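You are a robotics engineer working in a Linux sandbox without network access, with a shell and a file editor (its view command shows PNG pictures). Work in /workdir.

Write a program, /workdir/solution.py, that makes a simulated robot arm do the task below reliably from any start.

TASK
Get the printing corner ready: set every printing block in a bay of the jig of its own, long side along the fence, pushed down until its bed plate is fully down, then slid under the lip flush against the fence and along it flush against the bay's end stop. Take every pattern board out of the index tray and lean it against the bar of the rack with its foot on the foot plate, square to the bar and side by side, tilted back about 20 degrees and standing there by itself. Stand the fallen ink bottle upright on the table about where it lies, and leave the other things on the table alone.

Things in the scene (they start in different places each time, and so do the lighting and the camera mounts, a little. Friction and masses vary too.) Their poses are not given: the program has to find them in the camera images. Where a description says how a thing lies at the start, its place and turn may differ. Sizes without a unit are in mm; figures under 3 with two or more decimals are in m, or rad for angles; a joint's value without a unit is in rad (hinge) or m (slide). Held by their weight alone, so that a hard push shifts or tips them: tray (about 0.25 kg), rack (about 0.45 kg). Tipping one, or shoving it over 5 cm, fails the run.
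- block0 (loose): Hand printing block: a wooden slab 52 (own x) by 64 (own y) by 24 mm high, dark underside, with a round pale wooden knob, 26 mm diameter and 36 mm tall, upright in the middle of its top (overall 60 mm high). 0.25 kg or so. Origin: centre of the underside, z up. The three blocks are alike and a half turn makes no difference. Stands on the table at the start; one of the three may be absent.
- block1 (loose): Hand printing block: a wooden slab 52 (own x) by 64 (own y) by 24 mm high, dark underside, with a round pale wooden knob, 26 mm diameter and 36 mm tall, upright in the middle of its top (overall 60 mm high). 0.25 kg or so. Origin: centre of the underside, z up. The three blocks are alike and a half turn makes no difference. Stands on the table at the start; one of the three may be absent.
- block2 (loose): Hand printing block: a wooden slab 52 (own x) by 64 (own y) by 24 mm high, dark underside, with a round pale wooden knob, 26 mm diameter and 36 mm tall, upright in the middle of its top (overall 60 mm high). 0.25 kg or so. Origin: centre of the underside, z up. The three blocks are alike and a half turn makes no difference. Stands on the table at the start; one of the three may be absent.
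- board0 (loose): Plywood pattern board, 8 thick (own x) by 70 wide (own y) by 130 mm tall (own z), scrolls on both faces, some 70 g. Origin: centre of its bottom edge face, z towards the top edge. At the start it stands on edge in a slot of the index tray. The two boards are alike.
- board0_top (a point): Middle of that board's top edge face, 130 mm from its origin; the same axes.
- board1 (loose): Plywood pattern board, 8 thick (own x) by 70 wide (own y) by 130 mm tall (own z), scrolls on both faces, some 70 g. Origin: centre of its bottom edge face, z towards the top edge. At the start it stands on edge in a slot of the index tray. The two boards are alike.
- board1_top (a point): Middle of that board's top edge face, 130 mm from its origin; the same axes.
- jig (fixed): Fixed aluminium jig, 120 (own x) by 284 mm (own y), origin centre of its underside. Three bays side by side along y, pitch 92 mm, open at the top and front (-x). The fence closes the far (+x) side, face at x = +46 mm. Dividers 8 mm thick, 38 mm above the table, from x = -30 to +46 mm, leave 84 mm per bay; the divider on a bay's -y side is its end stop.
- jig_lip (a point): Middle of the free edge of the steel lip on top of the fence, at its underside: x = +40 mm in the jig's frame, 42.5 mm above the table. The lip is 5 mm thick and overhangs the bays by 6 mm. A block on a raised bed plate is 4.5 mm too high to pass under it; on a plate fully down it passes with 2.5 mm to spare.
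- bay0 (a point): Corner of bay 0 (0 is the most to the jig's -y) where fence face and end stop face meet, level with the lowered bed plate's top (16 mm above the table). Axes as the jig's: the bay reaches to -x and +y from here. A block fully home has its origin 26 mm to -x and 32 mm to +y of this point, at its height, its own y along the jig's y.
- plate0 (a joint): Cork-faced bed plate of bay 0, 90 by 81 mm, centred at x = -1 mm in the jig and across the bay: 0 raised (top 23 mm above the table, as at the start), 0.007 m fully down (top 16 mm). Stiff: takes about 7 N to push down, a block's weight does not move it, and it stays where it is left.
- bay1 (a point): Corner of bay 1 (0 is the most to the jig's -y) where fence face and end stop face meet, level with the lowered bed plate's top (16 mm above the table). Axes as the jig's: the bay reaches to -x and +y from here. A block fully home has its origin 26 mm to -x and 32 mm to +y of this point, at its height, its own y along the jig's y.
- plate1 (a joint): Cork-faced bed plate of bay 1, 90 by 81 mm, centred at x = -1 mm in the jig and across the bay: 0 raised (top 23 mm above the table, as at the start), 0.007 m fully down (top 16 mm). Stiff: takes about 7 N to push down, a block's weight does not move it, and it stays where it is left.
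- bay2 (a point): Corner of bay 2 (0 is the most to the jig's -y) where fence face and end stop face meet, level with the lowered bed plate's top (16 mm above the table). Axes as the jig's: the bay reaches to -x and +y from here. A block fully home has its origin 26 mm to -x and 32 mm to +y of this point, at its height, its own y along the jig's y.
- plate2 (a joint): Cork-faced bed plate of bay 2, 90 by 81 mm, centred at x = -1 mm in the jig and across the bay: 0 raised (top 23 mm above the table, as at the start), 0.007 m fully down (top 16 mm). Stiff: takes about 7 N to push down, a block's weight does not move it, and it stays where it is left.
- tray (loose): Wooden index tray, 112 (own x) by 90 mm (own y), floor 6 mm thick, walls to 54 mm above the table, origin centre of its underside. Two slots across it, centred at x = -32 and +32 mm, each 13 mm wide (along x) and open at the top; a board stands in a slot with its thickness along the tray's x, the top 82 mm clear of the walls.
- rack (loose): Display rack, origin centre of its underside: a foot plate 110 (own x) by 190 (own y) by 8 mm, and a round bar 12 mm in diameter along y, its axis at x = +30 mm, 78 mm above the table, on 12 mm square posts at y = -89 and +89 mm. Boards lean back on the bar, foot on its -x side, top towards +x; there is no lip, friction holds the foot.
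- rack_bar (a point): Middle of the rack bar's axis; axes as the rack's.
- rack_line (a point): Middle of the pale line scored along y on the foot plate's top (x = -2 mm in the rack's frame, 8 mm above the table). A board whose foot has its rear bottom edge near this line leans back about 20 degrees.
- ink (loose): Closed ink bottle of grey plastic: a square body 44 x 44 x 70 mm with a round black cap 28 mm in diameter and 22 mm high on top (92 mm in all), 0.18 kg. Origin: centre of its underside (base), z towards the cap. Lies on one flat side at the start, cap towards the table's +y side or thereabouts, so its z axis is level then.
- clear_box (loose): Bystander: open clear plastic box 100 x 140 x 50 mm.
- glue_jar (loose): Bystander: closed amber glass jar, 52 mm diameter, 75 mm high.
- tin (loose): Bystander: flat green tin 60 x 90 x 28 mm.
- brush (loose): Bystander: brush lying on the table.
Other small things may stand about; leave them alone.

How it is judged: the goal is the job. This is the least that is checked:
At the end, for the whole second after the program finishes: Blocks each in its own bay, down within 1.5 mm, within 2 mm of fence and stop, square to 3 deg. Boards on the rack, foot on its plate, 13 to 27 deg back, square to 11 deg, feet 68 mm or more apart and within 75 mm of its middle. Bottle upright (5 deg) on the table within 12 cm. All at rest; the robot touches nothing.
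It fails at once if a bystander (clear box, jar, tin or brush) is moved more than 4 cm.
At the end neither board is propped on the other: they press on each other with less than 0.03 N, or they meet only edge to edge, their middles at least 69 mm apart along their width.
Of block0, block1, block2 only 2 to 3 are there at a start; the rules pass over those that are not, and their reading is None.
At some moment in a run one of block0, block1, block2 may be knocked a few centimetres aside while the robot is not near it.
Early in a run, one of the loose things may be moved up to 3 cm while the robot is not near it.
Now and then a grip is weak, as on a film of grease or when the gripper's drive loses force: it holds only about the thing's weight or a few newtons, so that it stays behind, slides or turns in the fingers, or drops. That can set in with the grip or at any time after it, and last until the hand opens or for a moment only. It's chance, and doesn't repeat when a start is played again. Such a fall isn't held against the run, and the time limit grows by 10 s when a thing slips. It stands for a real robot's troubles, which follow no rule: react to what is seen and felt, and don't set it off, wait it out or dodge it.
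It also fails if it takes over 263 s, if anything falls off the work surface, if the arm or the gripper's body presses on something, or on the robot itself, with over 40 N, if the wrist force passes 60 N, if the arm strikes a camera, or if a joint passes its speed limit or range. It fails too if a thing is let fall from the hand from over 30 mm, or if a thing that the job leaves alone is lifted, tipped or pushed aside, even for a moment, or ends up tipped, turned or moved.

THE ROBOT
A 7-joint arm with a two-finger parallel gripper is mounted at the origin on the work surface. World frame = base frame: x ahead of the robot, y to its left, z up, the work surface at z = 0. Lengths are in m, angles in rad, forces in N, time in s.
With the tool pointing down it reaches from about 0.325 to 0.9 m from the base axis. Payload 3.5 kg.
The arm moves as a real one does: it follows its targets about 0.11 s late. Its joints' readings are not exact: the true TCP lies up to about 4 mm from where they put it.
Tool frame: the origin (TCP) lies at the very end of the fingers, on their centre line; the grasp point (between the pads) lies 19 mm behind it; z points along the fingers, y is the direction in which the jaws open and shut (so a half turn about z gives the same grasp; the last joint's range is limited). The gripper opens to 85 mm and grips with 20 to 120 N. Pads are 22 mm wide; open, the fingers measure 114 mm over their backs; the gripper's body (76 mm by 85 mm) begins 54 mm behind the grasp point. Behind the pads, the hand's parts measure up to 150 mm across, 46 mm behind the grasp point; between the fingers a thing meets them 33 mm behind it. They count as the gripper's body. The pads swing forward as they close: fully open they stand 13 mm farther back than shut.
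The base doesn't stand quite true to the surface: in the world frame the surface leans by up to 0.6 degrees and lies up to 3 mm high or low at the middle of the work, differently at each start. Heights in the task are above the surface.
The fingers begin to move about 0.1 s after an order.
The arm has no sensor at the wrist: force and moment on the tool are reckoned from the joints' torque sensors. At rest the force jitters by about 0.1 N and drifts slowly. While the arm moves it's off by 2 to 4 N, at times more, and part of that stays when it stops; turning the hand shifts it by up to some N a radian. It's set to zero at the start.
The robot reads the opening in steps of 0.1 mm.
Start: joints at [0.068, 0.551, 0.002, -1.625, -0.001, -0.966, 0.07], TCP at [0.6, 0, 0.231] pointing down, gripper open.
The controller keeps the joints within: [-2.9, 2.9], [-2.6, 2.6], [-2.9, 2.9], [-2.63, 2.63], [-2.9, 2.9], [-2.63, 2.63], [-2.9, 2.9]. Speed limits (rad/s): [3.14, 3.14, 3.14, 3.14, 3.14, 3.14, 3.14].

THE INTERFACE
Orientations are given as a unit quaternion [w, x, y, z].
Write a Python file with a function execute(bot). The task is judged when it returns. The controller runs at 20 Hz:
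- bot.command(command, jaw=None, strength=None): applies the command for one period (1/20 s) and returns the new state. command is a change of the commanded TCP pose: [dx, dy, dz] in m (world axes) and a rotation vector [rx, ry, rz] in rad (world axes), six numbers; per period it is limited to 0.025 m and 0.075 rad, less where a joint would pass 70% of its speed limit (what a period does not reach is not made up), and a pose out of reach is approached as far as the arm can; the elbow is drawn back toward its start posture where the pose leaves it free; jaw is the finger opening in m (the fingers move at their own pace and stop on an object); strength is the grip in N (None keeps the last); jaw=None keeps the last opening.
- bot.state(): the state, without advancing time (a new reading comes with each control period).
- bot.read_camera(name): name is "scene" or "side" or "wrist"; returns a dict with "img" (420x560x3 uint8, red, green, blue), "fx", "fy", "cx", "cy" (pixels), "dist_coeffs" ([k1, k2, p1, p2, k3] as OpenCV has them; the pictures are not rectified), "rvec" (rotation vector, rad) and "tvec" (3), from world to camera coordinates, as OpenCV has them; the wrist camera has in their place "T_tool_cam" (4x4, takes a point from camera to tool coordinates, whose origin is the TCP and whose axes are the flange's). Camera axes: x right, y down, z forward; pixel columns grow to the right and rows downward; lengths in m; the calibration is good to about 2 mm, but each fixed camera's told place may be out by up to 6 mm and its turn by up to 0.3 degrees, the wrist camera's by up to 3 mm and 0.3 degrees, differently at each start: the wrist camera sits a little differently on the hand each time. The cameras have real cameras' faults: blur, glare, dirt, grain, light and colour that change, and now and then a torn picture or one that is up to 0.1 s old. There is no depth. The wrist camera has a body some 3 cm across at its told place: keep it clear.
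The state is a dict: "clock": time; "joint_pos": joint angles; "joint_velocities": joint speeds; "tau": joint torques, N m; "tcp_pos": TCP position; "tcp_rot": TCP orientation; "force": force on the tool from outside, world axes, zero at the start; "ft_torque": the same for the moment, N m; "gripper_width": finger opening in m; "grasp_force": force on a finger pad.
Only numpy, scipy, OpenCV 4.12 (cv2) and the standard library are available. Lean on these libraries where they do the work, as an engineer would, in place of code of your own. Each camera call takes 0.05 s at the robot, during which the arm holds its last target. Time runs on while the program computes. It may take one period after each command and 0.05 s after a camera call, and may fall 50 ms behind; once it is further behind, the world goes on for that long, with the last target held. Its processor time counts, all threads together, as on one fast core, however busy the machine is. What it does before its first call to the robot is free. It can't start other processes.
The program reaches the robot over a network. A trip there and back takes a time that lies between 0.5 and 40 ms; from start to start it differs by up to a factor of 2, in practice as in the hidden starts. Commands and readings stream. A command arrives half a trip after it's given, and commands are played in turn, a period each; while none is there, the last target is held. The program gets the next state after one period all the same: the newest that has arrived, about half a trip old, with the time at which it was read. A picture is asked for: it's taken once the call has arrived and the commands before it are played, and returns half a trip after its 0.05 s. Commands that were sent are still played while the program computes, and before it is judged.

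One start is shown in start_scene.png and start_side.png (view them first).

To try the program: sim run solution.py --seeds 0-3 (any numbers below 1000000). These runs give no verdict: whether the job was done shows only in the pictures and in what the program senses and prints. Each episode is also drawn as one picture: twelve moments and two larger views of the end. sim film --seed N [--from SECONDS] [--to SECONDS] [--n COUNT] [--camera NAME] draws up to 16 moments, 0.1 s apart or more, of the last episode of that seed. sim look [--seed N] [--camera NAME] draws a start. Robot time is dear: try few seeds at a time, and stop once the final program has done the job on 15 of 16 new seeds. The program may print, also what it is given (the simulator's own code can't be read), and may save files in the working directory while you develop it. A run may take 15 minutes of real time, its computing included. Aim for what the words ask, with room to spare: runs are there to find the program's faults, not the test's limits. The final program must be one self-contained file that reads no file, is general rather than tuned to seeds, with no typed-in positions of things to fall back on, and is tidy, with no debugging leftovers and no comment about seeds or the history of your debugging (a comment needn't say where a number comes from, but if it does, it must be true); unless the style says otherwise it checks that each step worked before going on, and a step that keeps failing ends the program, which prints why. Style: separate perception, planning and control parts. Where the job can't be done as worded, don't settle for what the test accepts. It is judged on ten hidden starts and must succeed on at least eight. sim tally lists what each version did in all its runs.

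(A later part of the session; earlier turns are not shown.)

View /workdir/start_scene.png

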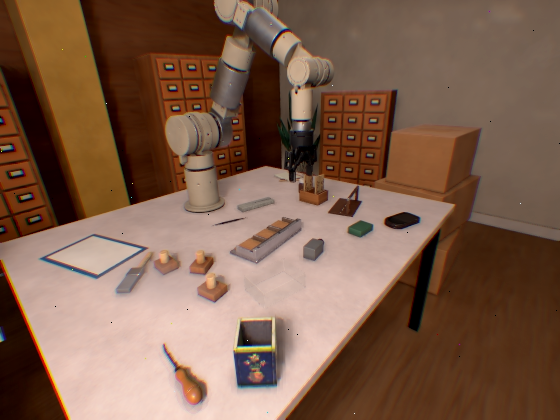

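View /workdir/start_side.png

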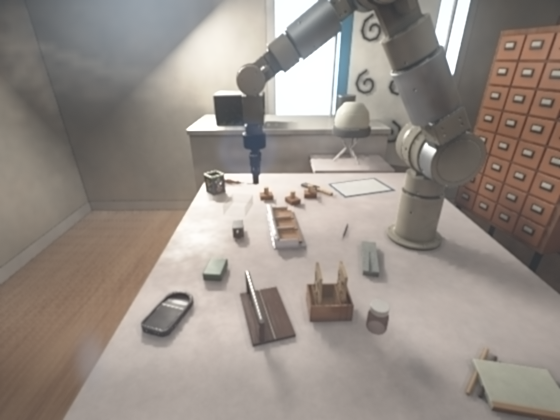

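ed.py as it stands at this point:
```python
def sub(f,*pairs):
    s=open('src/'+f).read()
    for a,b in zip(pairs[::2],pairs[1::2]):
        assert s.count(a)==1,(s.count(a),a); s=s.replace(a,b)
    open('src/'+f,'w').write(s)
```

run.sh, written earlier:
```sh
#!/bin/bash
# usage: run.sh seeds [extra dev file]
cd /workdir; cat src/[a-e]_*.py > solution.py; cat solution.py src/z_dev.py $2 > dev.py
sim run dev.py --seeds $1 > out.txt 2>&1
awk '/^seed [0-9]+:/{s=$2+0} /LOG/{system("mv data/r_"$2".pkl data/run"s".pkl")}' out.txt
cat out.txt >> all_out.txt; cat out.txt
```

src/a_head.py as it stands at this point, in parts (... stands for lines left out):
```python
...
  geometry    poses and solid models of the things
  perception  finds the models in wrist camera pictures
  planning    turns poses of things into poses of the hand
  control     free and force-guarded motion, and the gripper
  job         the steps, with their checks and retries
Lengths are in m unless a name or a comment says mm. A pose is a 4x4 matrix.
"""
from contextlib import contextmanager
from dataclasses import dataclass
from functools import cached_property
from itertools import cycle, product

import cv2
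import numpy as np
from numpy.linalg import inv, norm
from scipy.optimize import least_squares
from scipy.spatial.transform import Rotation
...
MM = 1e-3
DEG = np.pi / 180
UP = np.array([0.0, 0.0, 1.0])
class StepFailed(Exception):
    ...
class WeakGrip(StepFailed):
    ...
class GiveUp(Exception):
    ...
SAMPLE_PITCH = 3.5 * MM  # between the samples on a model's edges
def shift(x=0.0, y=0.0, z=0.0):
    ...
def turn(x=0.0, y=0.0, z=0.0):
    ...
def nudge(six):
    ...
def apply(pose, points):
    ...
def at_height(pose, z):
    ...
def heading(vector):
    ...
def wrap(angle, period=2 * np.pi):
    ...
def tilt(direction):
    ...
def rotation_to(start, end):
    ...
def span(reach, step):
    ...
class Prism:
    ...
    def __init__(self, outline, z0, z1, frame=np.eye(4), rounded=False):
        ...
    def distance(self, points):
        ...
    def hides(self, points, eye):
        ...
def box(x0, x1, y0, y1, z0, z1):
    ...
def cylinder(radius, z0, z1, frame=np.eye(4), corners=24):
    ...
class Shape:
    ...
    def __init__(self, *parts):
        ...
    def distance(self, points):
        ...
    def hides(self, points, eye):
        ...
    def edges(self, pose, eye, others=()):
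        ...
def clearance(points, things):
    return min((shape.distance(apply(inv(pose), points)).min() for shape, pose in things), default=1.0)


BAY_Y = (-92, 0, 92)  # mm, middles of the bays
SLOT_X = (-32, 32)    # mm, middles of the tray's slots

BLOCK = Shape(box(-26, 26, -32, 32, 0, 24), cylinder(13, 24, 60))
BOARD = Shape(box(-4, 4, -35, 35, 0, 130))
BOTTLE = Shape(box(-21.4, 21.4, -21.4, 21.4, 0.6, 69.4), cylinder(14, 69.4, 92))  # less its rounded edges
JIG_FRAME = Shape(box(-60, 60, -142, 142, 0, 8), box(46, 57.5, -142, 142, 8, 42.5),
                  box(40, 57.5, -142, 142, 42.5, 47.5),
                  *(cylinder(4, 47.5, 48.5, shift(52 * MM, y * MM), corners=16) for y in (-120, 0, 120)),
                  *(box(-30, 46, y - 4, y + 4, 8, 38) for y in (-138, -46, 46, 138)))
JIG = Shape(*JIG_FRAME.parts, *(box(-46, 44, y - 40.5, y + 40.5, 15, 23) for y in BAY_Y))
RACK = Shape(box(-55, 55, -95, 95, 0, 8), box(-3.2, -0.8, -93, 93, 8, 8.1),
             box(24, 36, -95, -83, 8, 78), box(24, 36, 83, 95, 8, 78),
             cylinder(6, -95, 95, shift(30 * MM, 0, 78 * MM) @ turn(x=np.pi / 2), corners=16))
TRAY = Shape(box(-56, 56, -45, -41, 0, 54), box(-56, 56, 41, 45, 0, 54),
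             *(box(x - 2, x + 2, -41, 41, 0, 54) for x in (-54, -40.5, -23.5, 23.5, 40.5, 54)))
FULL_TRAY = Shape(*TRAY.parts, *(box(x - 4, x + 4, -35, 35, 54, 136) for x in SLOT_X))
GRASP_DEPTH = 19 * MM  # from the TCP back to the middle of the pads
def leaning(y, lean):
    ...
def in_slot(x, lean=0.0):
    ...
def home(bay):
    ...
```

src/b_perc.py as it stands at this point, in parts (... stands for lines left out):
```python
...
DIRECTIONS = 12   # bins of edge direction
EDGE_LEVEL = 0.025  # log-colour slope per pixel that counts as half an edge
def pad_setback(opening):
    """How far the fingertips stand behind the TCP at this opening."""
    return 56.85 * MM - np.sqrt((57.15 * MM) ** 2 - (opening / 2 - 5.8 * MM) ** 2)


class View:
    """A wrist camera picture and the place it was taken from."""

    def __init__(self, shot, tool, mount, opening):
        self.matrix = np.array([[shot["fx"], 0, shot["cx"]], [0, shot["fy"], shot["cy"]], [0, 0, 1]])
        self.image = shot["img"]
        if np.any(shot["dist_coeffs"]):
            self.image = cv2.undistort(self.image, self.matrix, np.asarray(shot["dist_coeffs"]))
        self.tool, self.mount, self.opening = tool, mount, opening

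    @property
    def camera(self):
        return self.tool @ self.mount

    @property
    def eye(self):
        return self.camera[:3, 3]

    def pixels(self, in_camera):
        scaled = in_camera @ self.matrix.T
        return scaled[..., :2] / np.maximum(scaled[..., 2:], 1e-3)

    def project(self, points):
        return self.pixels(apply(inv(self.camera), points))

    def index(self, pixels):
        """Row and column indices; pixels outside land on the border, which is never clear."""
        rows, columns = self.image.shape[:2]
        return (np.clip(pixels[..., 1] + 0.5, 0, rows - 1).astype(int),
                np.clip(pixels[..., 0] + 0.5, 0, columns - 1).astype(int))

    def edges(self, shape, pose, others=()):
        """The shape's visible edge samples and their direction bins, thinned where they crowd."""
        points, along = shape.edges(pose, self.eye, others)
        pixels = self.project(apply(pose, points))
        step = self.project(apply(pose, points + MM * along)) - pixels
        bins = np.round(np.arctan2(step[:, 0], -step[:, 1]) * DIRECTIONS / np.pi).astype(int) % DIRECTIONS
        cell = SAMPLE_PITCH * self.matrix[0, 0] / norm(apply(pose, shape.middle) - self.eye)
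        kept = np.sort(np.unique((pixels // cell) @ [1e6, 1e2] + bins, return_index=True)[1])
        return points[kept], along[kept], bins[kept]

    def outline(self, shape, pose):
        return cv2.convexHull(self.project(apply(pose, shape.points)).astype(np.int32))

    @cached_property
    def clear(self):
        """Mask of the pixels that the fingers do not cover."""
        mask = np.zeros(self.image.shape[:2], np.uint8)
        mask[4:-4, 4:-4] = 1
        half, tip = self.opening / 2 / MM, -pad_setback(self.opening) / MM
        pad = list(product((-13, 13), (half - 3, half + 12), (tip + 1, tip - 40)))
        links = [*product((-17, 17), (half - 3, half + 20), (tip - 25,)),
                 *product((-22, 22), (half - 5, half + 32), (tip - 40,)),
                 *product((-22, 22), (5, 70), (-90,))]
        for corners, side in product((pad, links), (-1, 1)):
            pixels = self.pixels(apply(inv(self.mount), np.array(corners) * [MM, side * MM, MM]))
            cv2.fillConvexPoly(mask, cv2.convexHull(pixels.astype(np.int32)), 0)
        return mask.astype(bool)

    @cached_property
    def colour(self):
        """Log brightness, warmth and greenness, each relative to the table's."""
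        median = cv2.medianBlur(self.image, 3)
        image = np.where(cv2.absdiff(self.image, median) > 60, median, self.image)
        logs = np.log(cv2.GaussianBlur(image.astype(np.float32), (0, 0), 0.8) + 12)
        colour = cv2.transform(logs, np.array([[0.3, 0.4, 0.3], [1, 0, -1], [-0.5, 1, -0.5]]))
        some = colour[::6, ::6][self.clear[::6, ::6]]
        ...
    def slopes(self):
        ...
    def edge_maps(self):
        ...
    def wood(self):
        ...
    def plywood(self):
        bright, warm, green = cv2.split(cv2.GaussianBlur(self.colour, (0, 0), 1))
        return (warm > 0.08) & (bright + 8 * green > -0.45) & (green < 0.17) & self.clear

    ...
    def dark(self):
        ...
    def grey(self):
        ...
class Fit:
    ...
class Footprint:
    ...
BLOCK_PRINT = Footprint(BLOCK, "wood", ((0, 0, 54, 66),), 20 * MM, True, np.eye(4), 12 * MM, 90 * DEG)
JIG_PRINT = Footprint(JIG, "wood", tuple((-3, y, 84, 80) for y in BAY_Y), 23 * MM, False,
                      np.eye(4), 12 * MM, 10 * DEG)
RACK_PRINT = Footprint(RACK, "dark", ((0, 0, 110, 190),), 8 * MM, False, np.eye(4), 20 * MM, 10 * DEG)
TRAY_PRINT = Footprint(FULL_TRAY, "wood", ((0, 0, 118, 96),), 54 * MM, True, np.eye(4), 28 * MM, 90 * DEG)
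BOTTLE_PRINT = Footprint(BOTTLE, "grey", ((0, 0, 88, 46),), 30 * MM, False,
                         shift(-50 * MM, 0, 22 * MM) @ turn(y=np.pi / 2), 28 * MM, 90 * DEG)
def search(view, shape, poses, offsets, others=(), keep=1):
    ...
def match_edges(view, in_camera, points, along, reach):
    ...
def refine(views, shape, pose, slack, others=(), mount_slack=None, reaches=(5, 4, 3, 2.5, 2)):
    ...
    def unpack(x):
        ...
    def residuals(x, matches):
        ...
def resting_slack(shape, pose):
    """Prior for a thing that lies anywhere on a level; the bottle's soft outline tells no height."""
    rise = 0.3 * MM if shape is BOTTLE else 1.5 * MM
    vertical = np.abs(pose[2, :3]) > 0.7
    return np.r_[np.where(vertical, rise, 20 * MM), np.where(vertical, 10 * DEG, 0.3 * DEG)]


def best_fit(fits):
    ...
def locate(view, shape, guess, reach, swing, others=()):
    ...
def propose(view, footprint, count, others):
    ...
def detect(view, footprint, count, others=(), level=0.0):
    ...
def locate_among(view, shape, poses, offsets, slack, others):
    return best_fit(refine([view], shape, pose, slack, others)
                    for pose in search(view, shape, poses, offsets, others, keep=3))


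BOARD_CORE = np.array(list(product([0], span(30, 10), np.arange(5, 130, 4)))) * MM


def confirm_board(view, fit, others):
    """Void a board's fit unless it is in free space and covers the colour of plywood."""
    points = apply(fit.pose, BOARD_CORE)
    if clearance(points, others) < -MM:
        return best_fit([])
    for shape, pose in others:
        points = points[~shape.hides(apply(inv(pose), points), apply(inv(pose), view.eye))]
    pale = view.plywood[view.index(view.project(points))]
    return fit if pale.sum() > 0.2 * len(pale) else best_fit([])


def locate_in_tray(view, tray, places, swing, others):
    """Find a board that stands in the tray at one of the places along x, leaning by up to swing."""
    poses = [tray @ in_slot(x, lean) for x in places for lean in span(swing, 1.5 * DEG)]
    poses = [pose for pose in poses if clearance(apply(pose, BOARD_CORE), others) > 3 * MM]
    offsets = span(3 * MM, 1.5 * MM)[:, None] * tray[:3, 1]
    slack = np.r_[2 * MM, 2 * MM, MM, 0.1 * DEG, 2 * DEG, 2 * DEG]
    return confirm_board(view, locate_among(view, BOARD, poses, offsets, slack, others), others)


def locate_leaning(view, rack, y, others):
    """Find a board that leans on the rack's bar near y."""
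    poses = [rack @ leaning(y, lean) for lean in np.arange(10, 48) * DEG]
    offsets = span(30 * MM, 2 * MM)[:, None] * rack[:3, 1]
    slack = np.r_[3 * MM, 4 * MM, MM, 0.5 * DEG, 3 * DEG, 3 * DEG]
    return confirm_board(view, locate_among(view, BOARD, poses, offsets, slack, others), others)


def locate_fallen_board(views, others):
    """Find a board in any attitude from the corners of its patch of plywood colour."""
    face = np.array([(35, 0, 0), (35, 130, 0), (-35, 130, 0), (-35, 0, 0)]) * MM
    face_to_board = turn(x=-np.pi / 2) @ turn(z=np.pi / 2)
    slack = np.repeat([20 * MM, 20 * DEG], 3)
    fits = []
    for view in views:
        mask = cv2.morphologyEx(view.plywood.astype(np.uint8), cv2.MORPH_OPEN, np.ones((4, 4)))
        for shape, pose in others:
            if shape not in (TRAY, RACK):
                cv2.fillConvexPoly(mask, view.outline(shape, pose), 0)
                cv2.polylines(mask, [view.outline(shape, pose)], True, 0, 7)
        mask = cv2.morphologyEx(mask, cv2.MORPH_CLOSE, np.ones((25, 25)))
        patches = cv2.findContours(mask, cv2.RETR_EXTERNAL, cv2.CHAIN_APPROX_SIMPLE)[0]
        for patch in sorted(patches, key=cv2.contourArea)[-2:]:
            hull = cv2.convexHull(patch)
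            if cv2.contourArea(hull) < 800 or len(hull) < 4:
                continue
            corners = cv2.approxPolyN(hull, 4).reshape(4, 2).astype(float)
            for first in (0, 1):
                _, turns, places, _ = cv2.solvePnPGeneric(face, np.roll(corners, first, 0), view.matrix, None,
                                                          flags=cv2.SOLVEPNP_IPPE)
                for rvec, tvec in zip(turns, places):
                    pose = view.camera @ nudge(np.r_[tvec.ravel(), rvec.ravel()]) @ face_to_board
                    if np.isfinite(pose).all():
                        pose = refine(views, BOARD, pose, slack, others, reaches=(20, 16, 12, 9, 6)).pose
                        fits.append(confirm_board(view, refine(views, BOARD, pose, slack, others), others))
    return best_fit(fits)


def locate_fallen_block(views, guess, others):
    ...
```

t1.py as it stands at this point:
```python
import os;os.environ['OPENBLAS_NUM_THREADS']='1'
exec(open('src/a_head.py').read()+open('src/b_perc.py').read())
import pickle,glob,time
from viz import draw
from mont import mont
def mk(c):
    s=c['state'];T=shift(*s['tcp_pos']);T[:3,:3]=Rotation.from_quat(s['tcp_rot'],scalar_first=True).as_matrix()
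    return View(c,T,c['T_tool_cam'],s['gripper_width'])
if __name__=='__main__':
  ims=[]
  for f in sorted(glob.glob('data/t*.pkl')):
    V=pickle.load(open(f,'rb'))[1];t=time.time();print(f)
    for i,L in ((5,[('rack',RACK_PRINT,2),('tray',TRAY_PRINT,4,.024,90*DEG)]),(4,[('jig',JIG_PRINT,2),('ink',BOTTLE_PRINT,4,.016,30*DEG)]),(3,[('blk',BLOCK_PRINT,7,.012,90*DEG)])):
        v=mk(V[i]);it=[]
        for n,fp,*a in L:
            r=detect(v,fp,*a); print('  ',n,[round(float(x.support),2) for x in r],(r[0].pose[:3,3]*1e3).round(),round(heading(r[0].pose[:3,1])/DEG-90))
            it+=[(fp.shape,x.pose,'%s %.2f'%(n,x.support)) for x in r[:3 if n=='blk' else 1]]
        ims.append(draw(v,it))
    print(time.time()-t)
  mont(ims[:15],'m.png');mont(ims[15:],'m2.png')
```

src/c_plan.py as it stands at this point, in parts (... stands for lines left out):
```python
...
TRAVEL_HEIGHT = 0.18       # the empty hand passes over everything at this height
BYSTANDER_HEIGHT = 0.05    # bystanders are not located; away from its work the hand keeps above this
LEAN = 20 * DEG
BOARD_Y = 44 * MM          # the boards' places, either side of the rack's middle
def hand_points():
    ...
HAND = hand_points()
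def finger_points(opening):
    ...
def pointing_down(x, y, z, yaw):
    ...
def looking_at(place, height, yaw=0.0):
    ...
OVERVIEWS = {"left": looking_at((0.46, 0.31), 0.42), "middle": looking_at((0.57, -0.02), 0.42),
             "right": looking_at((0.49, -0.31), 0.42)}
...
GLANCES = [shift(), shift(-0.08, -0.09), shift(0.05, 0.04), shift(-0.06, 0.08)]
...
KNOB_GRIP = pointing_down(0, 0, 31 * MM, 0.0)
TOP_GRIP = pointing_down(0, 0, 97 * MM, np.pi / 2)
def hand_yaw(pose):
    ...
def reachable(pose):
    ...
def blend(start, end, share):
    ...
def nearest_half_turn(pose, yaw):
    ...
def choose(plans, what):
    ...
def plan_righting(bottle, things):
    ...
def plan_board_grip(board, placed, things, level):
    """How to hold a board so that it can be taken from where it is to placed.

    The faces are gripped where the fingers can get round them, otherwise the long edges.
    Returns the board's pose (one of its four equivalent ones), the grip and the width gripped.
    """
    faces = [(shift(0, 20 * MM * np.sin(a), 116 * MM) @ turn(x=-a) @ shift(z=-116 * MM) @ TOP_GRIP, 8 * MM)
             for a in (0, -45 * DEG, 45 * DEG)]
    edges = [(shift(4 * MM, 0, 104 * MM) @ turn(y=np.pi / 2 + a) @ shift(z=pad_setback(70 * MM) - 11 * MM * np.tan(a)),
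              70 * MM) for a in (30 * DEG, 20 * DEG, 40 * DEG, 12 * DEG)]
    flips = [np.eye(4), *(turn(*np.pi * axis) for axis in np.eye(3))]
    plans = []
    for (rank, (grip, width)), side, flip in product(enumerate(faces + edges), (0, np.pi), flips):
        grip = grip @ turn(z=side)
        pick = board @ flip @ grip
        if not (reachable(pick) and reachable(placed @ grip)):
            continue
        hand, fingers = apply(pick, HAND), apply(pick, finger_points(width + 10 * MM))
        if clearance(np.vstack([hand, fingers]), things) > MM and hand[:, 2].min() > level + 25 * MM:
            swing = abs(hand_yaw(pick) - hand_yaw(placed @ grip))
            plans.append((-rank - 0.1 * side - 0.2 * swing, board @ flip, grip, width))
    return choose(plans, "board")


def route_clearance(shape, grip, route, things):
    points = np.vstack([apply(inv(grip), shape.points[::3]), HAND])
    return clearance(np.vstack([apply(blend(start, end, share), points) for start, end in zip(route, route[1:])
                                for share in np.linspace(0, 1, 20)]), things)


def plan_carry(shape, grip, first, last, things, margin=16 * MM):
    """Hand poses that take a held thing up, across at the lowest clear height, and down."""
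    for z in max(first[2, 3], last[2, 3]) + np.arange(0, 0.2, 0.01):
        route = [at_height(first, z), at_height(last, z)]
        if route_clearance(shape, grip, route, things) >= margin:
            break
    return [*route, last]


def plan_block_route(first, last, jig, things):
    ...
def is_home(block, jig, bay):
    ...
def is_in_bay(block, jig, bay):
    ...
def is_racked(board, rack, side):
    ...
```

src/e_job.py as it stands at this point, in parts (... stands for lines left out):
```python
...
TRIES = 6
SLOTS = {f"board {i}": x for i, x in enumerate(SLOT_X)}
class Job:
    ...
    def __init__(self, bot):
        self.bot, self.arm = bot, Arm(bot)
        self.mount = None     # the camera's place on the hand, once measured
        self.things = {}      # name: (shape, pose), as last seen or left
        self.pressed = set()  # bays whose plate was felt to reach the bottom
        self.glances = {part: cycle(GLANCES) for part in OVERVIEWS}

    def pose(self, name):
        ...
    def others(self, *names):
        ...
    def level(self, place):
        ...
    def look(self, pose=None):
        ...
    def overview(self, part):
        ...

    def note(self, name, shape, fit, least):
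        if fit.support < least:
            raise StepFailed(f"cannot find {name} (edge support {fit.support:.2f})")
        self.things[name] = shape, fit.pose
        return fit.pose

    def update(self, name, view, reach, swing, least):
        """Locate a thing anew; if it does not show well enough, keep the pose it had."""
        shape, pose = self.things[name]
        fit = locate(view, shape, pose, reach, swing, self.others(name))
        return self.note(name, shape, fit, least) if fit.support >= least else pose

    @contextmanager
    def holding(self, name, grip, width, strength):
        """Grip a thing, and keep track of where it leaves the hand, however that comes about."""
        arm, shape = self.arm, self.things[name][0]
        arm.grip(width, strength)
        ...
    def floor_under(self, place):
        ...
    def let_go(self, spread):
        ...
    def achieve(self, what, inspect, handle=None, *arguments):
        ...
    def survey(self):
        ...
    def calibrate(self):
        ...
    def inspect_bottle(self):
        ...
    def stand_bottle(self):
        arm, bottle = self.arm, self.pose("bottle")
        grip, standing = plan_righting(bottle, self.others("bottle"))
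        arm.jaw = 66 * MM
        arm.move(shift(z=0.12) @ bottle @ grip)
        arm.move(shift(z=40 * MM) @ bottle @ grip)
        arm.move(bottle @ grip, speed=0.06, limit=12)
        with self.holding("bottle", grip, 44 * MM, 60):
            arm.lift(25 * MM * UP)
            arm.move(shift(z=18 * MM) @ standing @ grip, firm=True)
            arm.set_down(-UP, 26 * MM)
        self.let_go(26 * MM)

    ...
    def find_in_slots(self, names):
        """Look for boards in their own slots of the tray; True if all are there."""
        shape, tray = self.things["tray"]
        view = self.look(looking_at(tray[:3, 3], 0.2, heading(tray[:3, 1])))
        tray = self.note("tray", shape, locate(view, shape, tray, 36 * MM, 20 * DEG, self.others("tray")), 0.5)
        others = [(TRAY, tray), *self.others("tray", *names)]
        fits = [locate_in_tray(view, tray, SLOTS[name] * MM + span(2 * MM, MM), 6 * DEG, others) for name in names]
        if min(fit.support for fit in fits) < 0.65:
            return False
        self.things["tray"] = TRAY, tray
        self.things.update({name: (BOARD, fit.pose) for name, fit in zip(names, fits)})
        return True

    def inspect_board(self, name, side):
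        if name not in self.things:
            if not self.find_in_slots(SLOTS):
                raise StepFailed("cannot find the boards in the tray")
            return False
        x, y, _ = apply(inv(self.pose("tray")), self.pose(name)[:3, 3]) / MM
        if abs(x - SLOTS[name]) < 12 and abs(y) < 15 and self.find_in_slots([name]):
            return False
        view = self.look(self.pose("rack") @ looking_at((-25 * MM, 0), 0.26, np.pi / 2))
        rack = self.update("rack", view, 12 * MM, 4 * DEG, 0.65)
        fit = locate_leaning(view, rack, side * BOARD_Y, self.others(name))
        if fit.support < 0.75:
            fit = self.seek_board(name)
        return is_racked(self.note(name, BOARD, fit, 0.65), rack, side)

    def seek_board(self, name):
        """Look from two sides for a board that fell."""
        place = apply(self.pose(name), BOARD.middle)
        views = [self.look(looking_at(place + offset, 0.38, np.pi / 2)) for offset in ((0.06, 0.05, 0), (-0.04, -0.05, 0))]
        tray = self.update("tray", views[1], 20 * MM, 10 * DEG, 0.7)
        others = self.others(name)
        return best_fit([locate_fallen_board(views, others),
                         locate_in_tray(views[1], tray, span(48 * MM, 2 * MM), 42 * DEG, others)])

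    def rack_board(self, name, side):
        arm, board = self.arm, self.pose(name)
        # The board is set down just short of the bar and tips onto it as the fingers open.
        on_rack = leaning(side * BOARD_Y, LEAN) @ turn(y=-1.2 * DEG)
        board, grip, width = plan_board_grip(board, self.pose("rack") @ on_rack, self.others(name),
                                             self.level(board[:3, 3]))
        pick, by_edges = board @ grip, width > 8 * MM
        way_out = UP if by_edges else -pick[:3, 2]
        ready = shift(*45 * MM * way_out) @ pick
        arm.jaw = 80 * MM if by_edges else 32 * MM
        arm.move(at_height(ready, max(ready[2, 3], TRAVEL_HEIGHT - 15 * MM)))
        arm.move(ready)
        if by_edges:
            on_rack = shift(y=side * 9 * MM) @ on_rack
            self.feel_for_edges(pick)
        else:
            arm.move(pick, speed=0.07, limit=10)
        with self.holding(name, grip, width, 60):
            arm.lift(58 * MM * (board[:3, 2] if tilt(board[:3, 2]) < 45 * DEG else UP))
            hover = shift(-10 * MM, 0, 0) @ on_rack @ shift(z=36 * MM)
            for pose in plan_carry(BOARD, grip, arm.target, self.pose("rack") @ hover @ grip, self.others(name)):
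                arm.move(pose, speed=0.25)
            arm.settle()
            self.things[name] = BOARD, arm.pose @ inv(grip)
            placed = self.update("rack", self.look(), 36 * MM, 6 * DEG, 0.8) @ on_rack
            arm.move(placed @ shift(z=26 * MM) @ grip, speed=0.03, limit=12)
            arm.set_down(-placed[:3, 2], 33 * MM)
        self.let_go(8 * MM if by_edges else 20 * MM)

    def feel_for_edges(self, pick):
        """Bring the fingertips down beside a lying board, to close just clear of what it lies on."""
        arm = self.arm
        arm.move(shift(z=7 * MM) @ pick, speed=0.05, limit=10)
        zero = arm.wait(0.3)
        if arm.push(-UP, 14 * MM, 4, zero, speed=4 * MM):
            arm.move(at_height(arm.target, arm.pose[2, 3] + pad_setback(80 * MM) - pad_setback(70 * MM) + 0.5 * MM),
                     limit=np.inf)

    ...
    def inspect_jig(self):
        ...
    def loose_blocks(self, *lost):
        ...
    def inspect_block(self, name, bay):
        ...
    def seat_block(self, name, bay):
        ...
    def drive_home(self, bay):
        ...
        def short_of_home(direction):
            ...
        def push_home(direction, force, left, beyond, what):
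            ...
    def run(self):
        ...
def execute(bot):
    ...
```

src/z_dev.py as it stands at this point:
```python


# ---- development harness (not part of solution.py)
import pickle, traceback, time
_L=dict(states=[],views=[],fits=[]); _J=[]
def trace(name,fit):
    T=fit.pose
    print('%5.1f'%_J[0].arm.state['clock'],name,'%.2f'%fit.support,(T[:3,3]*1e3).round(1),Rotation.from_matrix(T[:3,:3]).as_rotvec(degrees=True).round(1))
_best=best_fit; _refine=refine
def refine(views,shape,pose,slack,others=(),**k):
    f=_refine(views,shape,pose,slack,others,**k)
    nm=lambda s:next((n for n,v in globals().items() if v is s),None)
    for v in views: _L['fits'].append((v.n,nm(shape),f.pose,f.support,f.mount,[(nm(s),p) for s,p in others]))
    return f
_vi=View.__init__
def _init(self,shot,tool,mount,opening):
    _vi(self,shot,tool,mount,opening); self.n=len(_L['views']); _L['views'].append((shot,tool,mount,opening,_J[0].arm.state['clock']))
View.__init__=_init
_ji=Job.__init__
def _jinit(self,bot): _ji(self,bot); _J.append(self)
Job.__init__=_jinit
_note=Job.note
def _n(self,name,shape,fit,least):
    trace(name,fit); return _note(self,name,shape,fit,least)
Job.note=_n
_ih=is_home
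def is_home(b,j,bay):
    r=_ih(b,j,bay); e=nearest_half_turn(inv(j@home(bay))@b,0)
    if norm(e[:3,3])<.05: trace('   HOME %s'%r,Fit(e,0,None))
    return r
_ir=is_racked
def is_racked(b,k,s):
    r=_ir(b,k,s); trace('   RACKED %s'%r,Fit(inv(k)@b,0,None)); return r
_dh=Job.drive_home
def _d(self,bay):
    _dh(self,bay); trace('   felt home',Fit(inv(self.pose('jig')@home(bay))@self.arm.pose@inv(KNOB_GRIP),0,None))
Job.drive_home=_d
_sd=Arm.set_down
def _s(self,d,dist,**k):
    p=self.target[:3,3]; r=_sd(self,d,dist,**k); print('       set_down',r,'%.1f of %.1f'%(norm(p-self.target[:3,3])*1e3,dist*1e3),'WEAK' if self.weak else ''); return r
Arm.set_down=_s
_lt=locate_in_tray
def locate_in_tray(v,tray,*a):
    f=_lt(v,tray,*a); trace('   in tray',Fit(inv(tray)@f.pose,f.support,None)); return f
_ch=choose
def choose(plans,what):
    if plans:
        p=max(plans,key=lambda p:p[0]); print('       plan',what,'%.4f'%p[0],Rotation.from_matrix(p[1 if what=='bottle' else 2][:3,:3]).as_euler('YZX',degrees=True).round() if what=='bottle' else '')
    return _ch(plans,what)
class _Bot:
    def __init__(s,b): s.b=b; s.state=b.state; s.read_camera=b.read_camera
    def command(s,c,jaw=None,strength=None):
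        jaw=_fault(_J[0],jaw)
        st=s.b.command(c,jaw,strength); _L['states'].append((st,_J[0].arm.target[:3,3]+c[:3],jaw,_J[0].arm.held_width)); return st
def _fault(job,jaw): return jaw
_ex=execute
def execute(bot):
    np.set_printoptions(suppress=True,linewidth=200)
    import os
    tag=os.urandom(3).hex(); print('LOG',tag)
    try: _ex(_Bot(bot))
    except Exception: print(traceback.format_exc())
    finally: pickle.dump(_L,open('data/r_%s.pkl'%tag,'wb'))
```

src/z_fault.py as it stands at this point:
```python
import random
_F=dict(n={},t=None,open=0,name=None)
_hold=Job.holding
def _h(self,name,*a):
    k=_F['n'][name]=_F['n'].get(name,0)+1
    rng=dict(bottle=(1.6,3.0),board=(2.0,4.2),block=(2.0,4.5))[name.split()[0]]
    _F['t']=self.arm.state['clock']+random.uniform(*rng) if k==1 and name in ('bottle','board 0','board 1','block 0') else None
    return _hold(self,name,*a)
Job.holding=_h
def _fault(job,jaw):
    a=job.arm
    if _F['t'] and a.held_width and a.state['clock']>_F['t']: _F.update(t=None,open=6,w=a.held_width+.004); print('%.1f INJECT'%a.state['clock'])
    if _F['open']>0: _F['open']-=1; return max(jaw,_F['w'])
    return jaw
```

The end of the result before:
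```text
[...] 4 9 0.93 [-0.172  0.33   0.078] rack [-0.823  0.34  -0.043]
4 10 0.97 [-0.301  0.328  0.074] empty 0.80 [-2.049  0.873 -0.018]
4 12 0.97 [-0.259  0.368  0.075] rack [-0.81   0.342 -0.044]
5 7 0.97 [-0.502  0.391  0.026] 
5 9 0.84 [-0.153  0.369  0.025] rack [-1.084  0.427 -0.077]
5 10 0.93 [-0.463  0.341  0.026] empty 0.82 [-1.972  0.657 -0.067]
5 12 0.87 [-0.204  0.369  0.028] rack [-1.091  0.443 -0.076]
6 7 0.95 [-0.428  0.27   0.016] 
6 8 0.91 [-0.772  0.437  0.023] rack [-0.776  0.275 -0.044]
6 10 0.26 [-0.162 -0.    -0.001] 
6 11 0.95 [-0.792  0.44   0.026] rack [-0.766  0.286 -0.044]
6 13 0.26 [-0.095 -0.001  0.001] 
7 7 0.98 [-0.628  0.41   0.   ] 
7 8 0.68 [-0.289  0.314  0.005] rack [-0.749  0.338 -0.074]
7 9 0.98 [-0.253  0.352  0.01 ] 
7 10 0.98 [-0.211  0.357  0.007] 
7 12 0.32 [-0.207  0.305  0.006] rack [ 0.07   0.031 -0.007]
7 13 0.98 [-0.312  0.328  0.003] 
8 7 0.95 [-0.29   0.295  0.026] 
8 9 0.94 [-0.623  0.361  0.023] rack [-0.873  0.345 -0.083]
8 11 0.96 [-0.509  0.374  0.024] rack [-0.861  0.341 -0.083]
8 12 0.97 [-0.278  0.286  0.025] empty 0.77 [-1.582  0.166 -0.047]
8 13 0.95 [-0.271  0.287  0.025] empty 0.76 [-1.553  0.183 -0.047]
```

```bash
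cd /workdir; python3 - <<'E'
from ed import sub
sub('a_head.py','cylinder(13, 24, 60)','cylinder(12.8, 24, 60)')
sub('b_perc.py','''    @cached_property
    def plywood(self):
''','''    def plywood(self, tint):
''','(bright + 8 * green > -0.45) & (green < 0.17)','(bright > -1.3) & (tint - 0.03 < green) & (green < tint + 0.1)',
'else 1.5 * MM','else 1.0 * MM',
'def confirm_board(view, fit, others):','''def plywood_tint(view, tray):
    """Greenness of the boards in this light, taken from their top edges in the full tray."""
    tops = apply(tray, np.array(list(product(SLOT_X, span(28, 2), [136]))) * MM)
    return np.percentile(view.colour[view.index(view.project(tops))][:, 2], 60)


def confirm_board(view, fit, others, tint):''','view.plywood[view','view.plywood(tint)[view','view.plywood.astype','view.plywood(tint).astype',
'places, swing, others):','places, swing, others, tint):','rack, y, others):','rack, y, others, tint):','def locate_fallen_board(views, others):','def locate_fallen_board(views, others, tint):',
'refine(views, BOARD, pose, slack, others), others))','refine(views, BOARD, pose, slack, others), others, tint))',
'clearance(points, others) < -MM','clearance(points, others) < -2 * MM')
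s=open('src/b_perc.py').read().replace('offsets, slack, others), others)','offsets, slack, others), others, tint)');open('src/b_perc.py','w').write(s)
sub('c_plan.py','(30 * DEG, 20 * DEG, 40 * DEG, 12 * DEG)','(38 * DEG, 30 * DEG, 20 * DEG)',
'def plan_carry(','''def plan_extraction(board, things):
    """The shift that frees a board: along itself if it stands, else up and out from under anything."""
    if tilt(board[:3, 2]) < 50 * DEG:
        return 58 * MM * board[:3, 2]
    points = apply(board, BOARD.points[::2])
    plans = []
    for out, up in product(span(0.1, 0.02), (0.058, 0.03, 0.015)):
        offset = out * board[:3, 2] + up * UP
        leaving = np.vstack([points + share * offset for share in np.linspace(0.3, 1, 8)])
        rising = np.vstack([points + offset + z * UP for z in np.arange(0, 0.14, 0.007)])
        room = min(clearance(leaving, things) + 8 * MM, clearance(rising, things), 10 * MM)
        if offset[2] > 10 * MM:
            plans.append((room - 0.02 * abs(out) + 0.01 * up, offset))
    return choose(plans, "board")[0]


def plan_carry(''')
sub('e_job.py','''        self.things = {} ''','''        self.tint = None      # the boards' colour, once measured
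        self.things = {} ''',
'''        fits = [locate_in_tray(view, tray, SLOTS[name] * MM + span(2 * MM, MM), 6 * DEG, others) for name in names]
''','''        if shape is FULL_TRAY:
            self.tint = plywood_tint(view, tray)
        fits = [locate_in_tray(view, tray, SLOTS[name] * MM + span(2 * MM, MM), 6 * DEG, others, self.tint)
                for name in names]
''',
'''        rack = self.update("rack", view, 12 * MM, 4 * DEG, 0.65)
        fit = locate_leaning(view, rack, side * BOARD_Y, self.others(name))''','''        rack = self.relocate("rack", view, 0.6)
        fit = locate_leaning(view, rack, side * BOARD_Y, self.others(name), self.tint)''',
'''self.note("tray", shape, locate(view, shape, tray, 36 * MM, 20 * DEG, self.others("tray")), 0.5)''','self.relocate("tray", view, 0.55)',
'''        tray = self.update("tray", views[1], 20 * MM, 10 * DEG, 0.7)
        others = self.others(name)
        return best_fit([locate_fallen_board(views, others),
                         locate_in_tray(views[1], tray, span(48 * MM, 2 * MM), 42 * DEG, others)])''','''        others, places = self.others(name), span(48 * MM, 2 * MM)
        fit = locate_fallen_board(views, others, self.tint)
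        if fit.support > 0.85:
            return fit
        return best_fit([fit, locate_in_tray(views[1], self.pose("tray"), places, 42 * DEG, others, self.tint)])''',
'''    def update(self, name, view, reach, swing, least):
        """Locate a thing anew; if it does not show well enough, keep the pose it had."""
        shape, pose = self.things[name]
        fit = locate(view, shape, pose, reach, swing, self.others(name))
        return self.note(name, shape, fit, least) if fit.support >= least else pose
''','''    def relocate(self, name, view, least):
        """Locate a thing that may have been moved a few centimetres."""
        shape, pose = self.things[name]
        return self.note(name, shape, locate(view, shape, pose, 36 * MM, 20 * DEG, self.others(name)), least)
''',
'''            placed = self.update("rack", self.look(), 36 * MM, 6 * DEG, 0.8) @ on_rack
            arm.move(placed @ shift(z=26 * MM) @ grip, speed=0.03, limit=12)
            arm.set_down(-placed[:3, 2], 33 * MM)
''','''            with suppress(StepFailed):  # the held board may hide the rack
                self.relocate("rack", self.look(), 0.8)
            placed = self.pose("rack") @ on_rack
            arm.move(placed @ shift(z=33 * MM) @ grip, speed=0.03, limit=12)
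            arm.set_down(-placed[:3, 2], 40 * MM)
''',
'arm.lift(58 * MM * (board[:3, 2] if tilt(board[:3, 2]) < 45 * DEG else UP))','arm.lift(extraction)',
'''        way_out = UP if by_edges else -pick[:3, 2]
        ready = shift(*45 * MM * way_out) @ pick
''','''        extraction = plan_extraction(board, self.others(name))
        ready = shift(*45 * MM * (UP if by_edges else -pick[:3, 2])) @ pick
''','''15 * MM)))
        arm.move(ready)''','''15 * MM)))
        arm.settle()
        arm.move(ready)''','''        arm.move(shift(z=0.12) @ bottle @ grip)
''','''        arm.move(shift(z=0.12) @ bottle @ grip)
        arm.settle()
''','pad_setback(70 * MM) + 0.5 * MM','pad_setback(70 * MM) + MM')
sub('a_head.py','import contextmanager','import contextmanager, suppress')
sub('z_dev.py',"p[1 if what=='bottle' else 2]","p[1]")
sub('z_fault.py',"bottle=(1.6,3.0),board=(2.0,4.2),block=(2.0,4.5)","bottle=(1.2,1.9),board=(2.2,3.6),block=(3.0,4.2)","('bottle','board 0','board 1','block 0')","('bottle','board 0','block 0','block 1')")
E
time ./run.sh 9-12 src/z_fault.py | grep -v -e ' rack 0' -e ' tray 0' | cut -c1-130
```

```text
seed 9: ran (174.43 s, 9.57 s of it while the program computed)
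  peaks (forces smoothed over 0.04 s; joint_speed as a share of its limit): {'wrist_N': 21.45, 'joint_speed': 0.54}
  printed:
    LOG d9cfb4
      1.7 jig 0.89 [555.6 -39.1   0.9] [0.  0.1 4.2]
      4.3 bottle 0.79 [691.8 -11.5  22. ] [-57.1  76.4  57.2]
     15.2 bottle 0.68 [690.2  -9.   22.6] [-58.9  75.4  58.9]
           plan bottle 0.0126 [-60.   0. 180.]
    21.1 INJECT
    22 s, the bottle: it slipped out of the fingers
     25.1 bottle 0.72 [690.5   1.1  22.6] [-53.9  77.8  53.8]
           plan bottle 0.0126 [-60.   0. 180.]
           set_down True 20.9 of 26.0 
     40.0 bottle 0.87 [715.3  69.9   0.5] [ -0.4   0.1 -20.3]
           plan board -0.0090 
           set_down True 31.5 of 40.0 
     58.6 board 1 0.95 [601.8 301.9   8.7] [-1.5 19.9  5.6]
     58.6    RACKED True 0.00 [ -5.3 -44.1   9.4] [-0.4 19.6 -0.2]
           plan board -0.0085 
           set_down False 1.8 of 1.2 WEAK
    64 s, board 0: the grip went weak
           plan board -0.0083 
           set_down False 27.0 of 26.6 WEAK
    73 s, board 0: the grip went weak
           plan board -0.0087 
           set_down True 32.4 of 40.0 
     91.4 board 0 0.88 [592.6 388.4   8.7] [-1.2 20.2  5.9]
     91.4    RACKED True 0.00 [-5.9 43.2  9.7] [ 0.1 19.8  0.3]
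     94.0 jig 0.89 [554.7 -38.7   1.6] [-0.1 -0.1  4.2]
     98.2 block 0 0.92 [ 512.6 -259.5    0.8] [  0.3  -0.1 145.1]
    103.2 INJECT
    104 s, block 0: it slipped out of the fingers
    106.8 block 0 0.89 [ 466.3 -123.3    0.8] [-0.  0. 23.]
    124.0    felt home 0.00 [1.3 0.3 0.5] [ 0.1  0.1 -0. ]
    127.1 block 0 0.82 [ 582.  -139.5   17.3] [-0.3  0.2  3.8]
    127.1    HOME True 0.00 [ 0.2 -0.1 -0.1] [-0.2 -0.1 -0.5]
    129.0 block 1 0.89 [ 431.1 -339.8    2. ] [  0.1  -0.1 126.4]
    135.2 INJECT
           set_down True 3.9 of 19.1 WEAK
    140 s, block 1: the grip went weak
    143.2 block 1 0.88 [559.4 -40.5  17.7] [-0.2  0.2  3.7]
    143.2    HOME False 0.00 [-14.8   7.9   0.6] [ 0.1  0.2 -0.5]
    156.5    felt home 0.00 [-0.4  0.8  0.4] [ 0.2  0.2 -0.1]
    159.7 block 1 0.81 [574.8 -46.9  16.5] [0.  0.3 4. ]
    159.7    HOME True 0.00 [-0.   0.3 -0.4] [ 0.2  0.1 -0.2]
    165.3 bottle 0.86 [715.5  70.    1. ] [ -0.1   0.  -20.8]
    168.1 board 1 0.91 [601.8 301.9   8.2] [-1.6 20.1  5.5]
    168.1    RACKED True 0.00 [ -5.3 -44.1   8.7] [-0.4 19.6 -0.1]
    168.9 board 0 0.88 [592.5 388.5   8.9] [-1.2 20.2  5.7]
    168.9    RACKED True 0.00 [-6.1 43.2  9.7] [ 0.1 19.8  0. ]
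    171.8 block 0 0.78 [ 582.4 -139.4   17.5] [-0.2  0.2  3.8]
    171.8    HOME True 0.00 [ 0.1 -0.1  0.4] [-0.2 -0.1 -0.5]
    172.9 block 1 0.81 [575.  -47.   16.8] [-0.   0.2  4. ]
    172.9    HOME True 0.00 [-0.1  0.3 -0.3] [ 0.2  0.  -0.2]
    Done: the bottle, the boards and the blocks were all seen in place.
seed 10: ran (181.34 s, 9.64 s of it while the program computed)
  peaks (forces smoothed over 0.04 s; joint_speed as a share of its limit): {'wrist_N': 26.79, 'joint_speed': 0.5}
  printed:
    LOG 6aa50d
      1.7 jig 0.95 [429.1 -64.9   0.7] [ 0.   0.1 -6.4]
      4.4 bottle 0.87 [704.2 -27.7  22. ] [-46.1  81.2  45.9]
     15.3 bottle 0.79 [704.8 -29.9  22.7] [-46.6  81.1  46.8]
           plan bottle 0.0126 [-60.   0. 180.]
    21.1 INJECT
    22 s, the bottle: it slipped out of the fingers
     25.2 bottle 0.83 [712.8 -21.   22.5] [-38.3  84.   37.9]
           plan bottle 0.0126 [-60.   0. 180.]
           set_down False 25.2 of 25.0 WEAK
    33 s, the bottle: the grip went weak
     37.0 bottle 0.84 [718.3 -16.2  22.6] [-38.6  83.9  38.2]
           plan bottle 0.0126 [-60.   0. 180.]
           set_down True 17.1 of 26.0 
     51.9 bottle 0.88 [763.3  37.4   0.5] [ -0.3  -0.  -41.2]
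           plan board -0.0105 
           set_down True 31.7 of 40.0 
     69.7 board 1 0.99 [610.5 170.1   9.3] [-0.7 19.9  3.7]
     69.7    RACKED True 0.00 [ -5.5 -44.9   8.9] [-0.3 19.6 -0.2]
           plan board -0.0099 
    77.2 INJECT
    78 s, board 0: it slipped out of the fingers
     80.5 board 0 0.94 [602.5 260.2  11.3] [-0.5 21.2  3.9]
     80.5    RACKED True 0.00 [-7.5 45.9 10.5] [-0.  20.7  0.1]
     83.1 jig 0.93 [430.9 -69.4   1.4] [ 0.   0.1 -6.4]
     87.1 block 0 0.88 [ 343.4 -321.8    0.2] [  0.6  -0.2 168.7]
    92.6 INJECT
           set_down True 0.4 of 26.7 WEAK
    94 s, block 0: the grip went weak
     97.4 block 0 0.96 [ 428.7 -163.3   19.5] [ 0.   0.1 -6.6]
     97.4    HOME False 0.00 [-11.4   9.1   2.1] [-0.3  0.1 -0. ]
    110.3    felt home 0.00 [ 0.7 -0.3  3.8] [ 0.1  0.1 -0. ]
    113.4 block 0 0.91 [ 439.8 -173.7   17.9] [ 0.2  0.3 -6.8]
    113.4    HOME True 0.00 [ 0.3  0.2 -0.1] [ 0.   0.3 -0.3]
    115.2 block 1 0.91 [ 530.2 -291.2   -1. ] [ 0.4  0.1 38.7]
    120.7 INJECT
    121 s, block 1: it slipped out of the fingers
    124.2 block 1 0.95 [339.9 -62.5   0.2] [  0.2  -0.4 170.2]
    140.6    felt home 0.00 [-0.   0.4 -0.4] [ 0.1  0.5 -0.1]
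    143.8 block 1 0.90 [449.7 -81.6  16.8] [ 0.1  0.2 -7.1]
    143.8    HOME True 0.00 [-0.   0.2 -0.5] [ 0.2  0.3 -0.6]
    146.3 block 2 0.93 [ 545.6 -492.9   -0.7] [ 0.3  0.3 47.6]
    165.7    felt home 0.00 [-0.4  1.   0.7] [ 0.1  0.4 -0. ]
    168.9 block 2 0.88 [459.5  10.6  17.4] [ 0.2  0.3 -6.9]
    168.9    HOME True 0.00 [-0.2  0.3 -0.3] [ 0.2  0.3 -0.2]
    171.6 bottle 0.86 [762.9  37.5   0.9] [-0.2  0.2 48.7]
    173.9 board 1 0.96 [610.3 170.4   9.2] [-0.5 20.1  3.7]
    173.9    RACKED True 0.00 [ -5.6 -44.4   8.8] [-0.1 19.6 -0.1]
    174.8 board 0 0.94 [602.7 260.3  11.6] [-0.4 21.2  3.8]
    174.8    RACKED True 0.00 [-7.5 45.9 10.8] [-0.  20.7  0.1]
    177.3 block 0 0.91 [ 440.  -173.9   18. ] [ 0.1  0.3 -6.9]
    177.3    HOME True 0.00 [ 0.3  0.1 -0.2] [-0.1  0.3 -0.4]
    178.5 block 1 0.91 [449.9 -81.7  17.2] [ 0.   0.3 -6.8]
    178.5    HOME True 0.00 [-0.   0.2 -0.2] [ 0.   0.4 -0.3]
    179.8 block 2 0.90 [459.7  10.7  17.5] [ 0.1  0.2 -6.8]
    179.8    HOME True 0.00 [-0.2  0.4 -0.5] [ 0.1  0.3 -0.3]
    Done: the bottle, the boards and the blocks were all seen in place.
seed 11: ran (121.83 s, 10.15 s of it while the program computed)
  peaks (forces smoothed over 0.04 s; joint_speed as a share of its limit): {'wrist_N': 29.86, 'joint_speed': 0.61}
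  printed:
    LOG 431f22
      1.7 jig 0.90 [ 438.2 -127.4   -0.5] [-0.  -0.2 -8.8]
      4.4 bottle 0.90 [674.4 -47.6  22. ] [-45.   81.6  44.7]
     15.4 bottle 0.71 [675.5 -45.4  20.8] [-45.2  81.5  44.9]
           plan bottle 0.0126 [-60.   0. 180.]
    21.1 INJECT
    22 s, the bottle: it slipped out of the fingers
     25.1 bottle 0.71 [677.9 -29.4  20.8] [-56.6  76.5  56.4]
           plan bottle 0.0126 [-60.   0. 180.]
           set_down True 18.0 of 26.0 
     39.0 bottle 0.85 [698.2  38.6  -1.5] [ -0.4  -0.1 -17.4]
           plan board -0.0121 
           set_down True 30.8 of 40.0 
     57.6 board 1 0.90 [521.6 150.3   4.8] [-1.4 19.9  4.1]
     57.6    RACKED True 0.00 [ -6.2 -46.9   8.8] [-0.4 20.2 -0.1]
           plan board -0.0128 
    65.0 INJECT
    66 s, board 0: it slipped out of the fingers
     71.4 board 0 0.97 [416.6 335.2   0.1] [114.8 -17.3 121.9]
     71.4    RACKED False 0.00 [-99.1 144.7   5.4] [113.  -21.  119.6]
           plan board -3.3848 
           plan board 0.0034 
    76 s, board 0: the hand met something on its way
     84.4 board 0 0.97 [419.9 333.9   0.9] [116.  -11.7 123.2]
     84.4    RACKED False 0.00 [-105.7  138.1    6.4] [115.8 -13.  122.5]
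           plan board -3.3631 
           plan board 0.0059 
    89 s, board 0: the hand met something on its way
     97.5 board 0 0.97 [425.3 333.6  12.9] [126.8 -10.1 117.7]
     97.5    RACKED False 0.00 [-113.2  130.    18.5] [128.6  -7.6 119. ]
    98 s, board 0: there is no safe way to take hold of the board
    102.4 board 0 0.97 [424.1 332.    1.3] [119.6  -6.9 124.1]
    102.4    RACKED False 0.00 [-114.5  128.7    7.2] [121.4  -4.6 125.6]
           plan board -3.3349 
           plan board 0.0105 
    107 s, board 0: the hand met something on its way
    115.3 board 0 0.97 [426.9 330.8   0.8] [122.9  -4.8 126.3]
    115.3    RACKED False 0.00 [-122.2  120.2    6.7] [-125.1   -1.2 -128.1]
    115 s, board 0: there is no safe way to take hold of the board
    120.1 board 0 0.97 [427.2 330.8   1.5] [122.3  -3.2 125.5]
    120.1    RACKED False 0.00 [-121.9  120.5    7.5] [125.7   2.8 128.6]
    Stopped: board 0 keeps failing: there is no safe way to take hold of the board.
seed 12: ran (115.56 s, 23.29 s of it while the program computed)
  peaks (forces smoothed over 0.04 s; joint_speed as a share of its limit): {'wrist_N': 20.76, 'joint_speed': 0.49}
  printed:
    LOG e413fd
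      1.7 jig 0.88 [ 499.8 -113.     1.1] [-0.1  0.  -6.2]
      4.3 bottle 0.89 [684.9   5.4  22. ] [-53.9  77.8  54. ]
     15.5 bottle 0.47 [685.8  12.5  23.4] [-53.5  78.   53.6]
    15 s, the bottle: cannot find bottle (edge support 0.47)
     16.9 bottle 0.83 [682.4   3.3  23.3] [-54.3  77.7  54.2]
           plan bottle 0.0126 [-60.   0. 180.]
    22.4 INJECT
           set_down True 1.5 of 19.1 WEAK
    24 s, the bottle: the grip went weak
     27.5 bottle 0.52 [686.5  16.3  23.3] [-54.9  77.4  54.4]
    28 s, the bottle: cannot find bottle (edge support 0.52)
     28.9 bottle 0.55 [687.   19.1  23.3] [-55.1  77.2  54.5]
    29 s, the bottle: cannot find bottle (edge support 0.55)
     30.2 bottle 0.46 [687.9  22.3  23.3] [-54.4  77.5  53.8]
    30 s, the bottle: cannot find bottle (edge support 0.46)
     31.5 bottle 0.85 [684.9  13.3  23.3] [-53.8  78.   53.8]
           plan bottle 0.0126 [-60.   0. 180.]
           set_down True 17.3 of 26.0 
     46.5 bottle 0.89 [709.2  77.6   1.4] [ -0.3  -0.3 -21.4]
           plan board -0.0965 
           set_down True 34.7 of 40.0 
     64.7 board 1 1.00 [521.4 443.   11.1] [-2.6 19.5 12.9]
     64.7    RACKED True 0.00 [-5.5 43.8 10. ] [ 0.1 20.   0.3]
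           plan board -0.0951 
    72.0 INJECT
    73 s, board 0: it slipped out of the fingers
     78.2 board 0 0.47 [565.8 426.7 227.4] [ 10.  -10.7   5.1]
    78 s, board 0: cannot find board 0 (edge support 0.47)
     85.1 board 0 0.53 [565.5 426.3 226.6] [ 10.  -10.6   5.2]
    85 s, board 0: cannot find board 0 (edge support 0.53)
     91.8 board 0 0.47 [565.9 426.8 226.3] [ 10.  -10.7   5.2]
    92 s, board 0: cannot find board 0 (edge support 0.47)
     99.1 board 0 0.46 [565.3 426.5 226.1] [ 10.  -10.6   5.1]
    99 s, board 0: cannot find board 0 (edge support 0.46)
    105.5 board 0 0.50 [565.9 426.7 226.2] [ 10.  -10.7   5.2]
    105 s, board 0: cannot find board 0 (edge support 0.50)
    112.1 board 0 0.48 [565.4 426.4 226.7] [ 10.  -10.5   5. ]
    112 s, board 0: cannot find board 0 (edge support 0.48)
    Stopped: board 0 keeps failing: cannot find board 0 (edge support 0.48).
seed 9 drawn, picture: /workdir/pics/film_29_9.png
seed 10 drawn, picture: /workdir/pics/film_29_10.png
seed 11 drawn, picture: /workdir/pics/film_29_11.png
seed 12 drawn, picture: /workdir/pics/film_29_12.png
4 run

real	4m0.125s
user	0m0.051s
sys	0m0.028s
```

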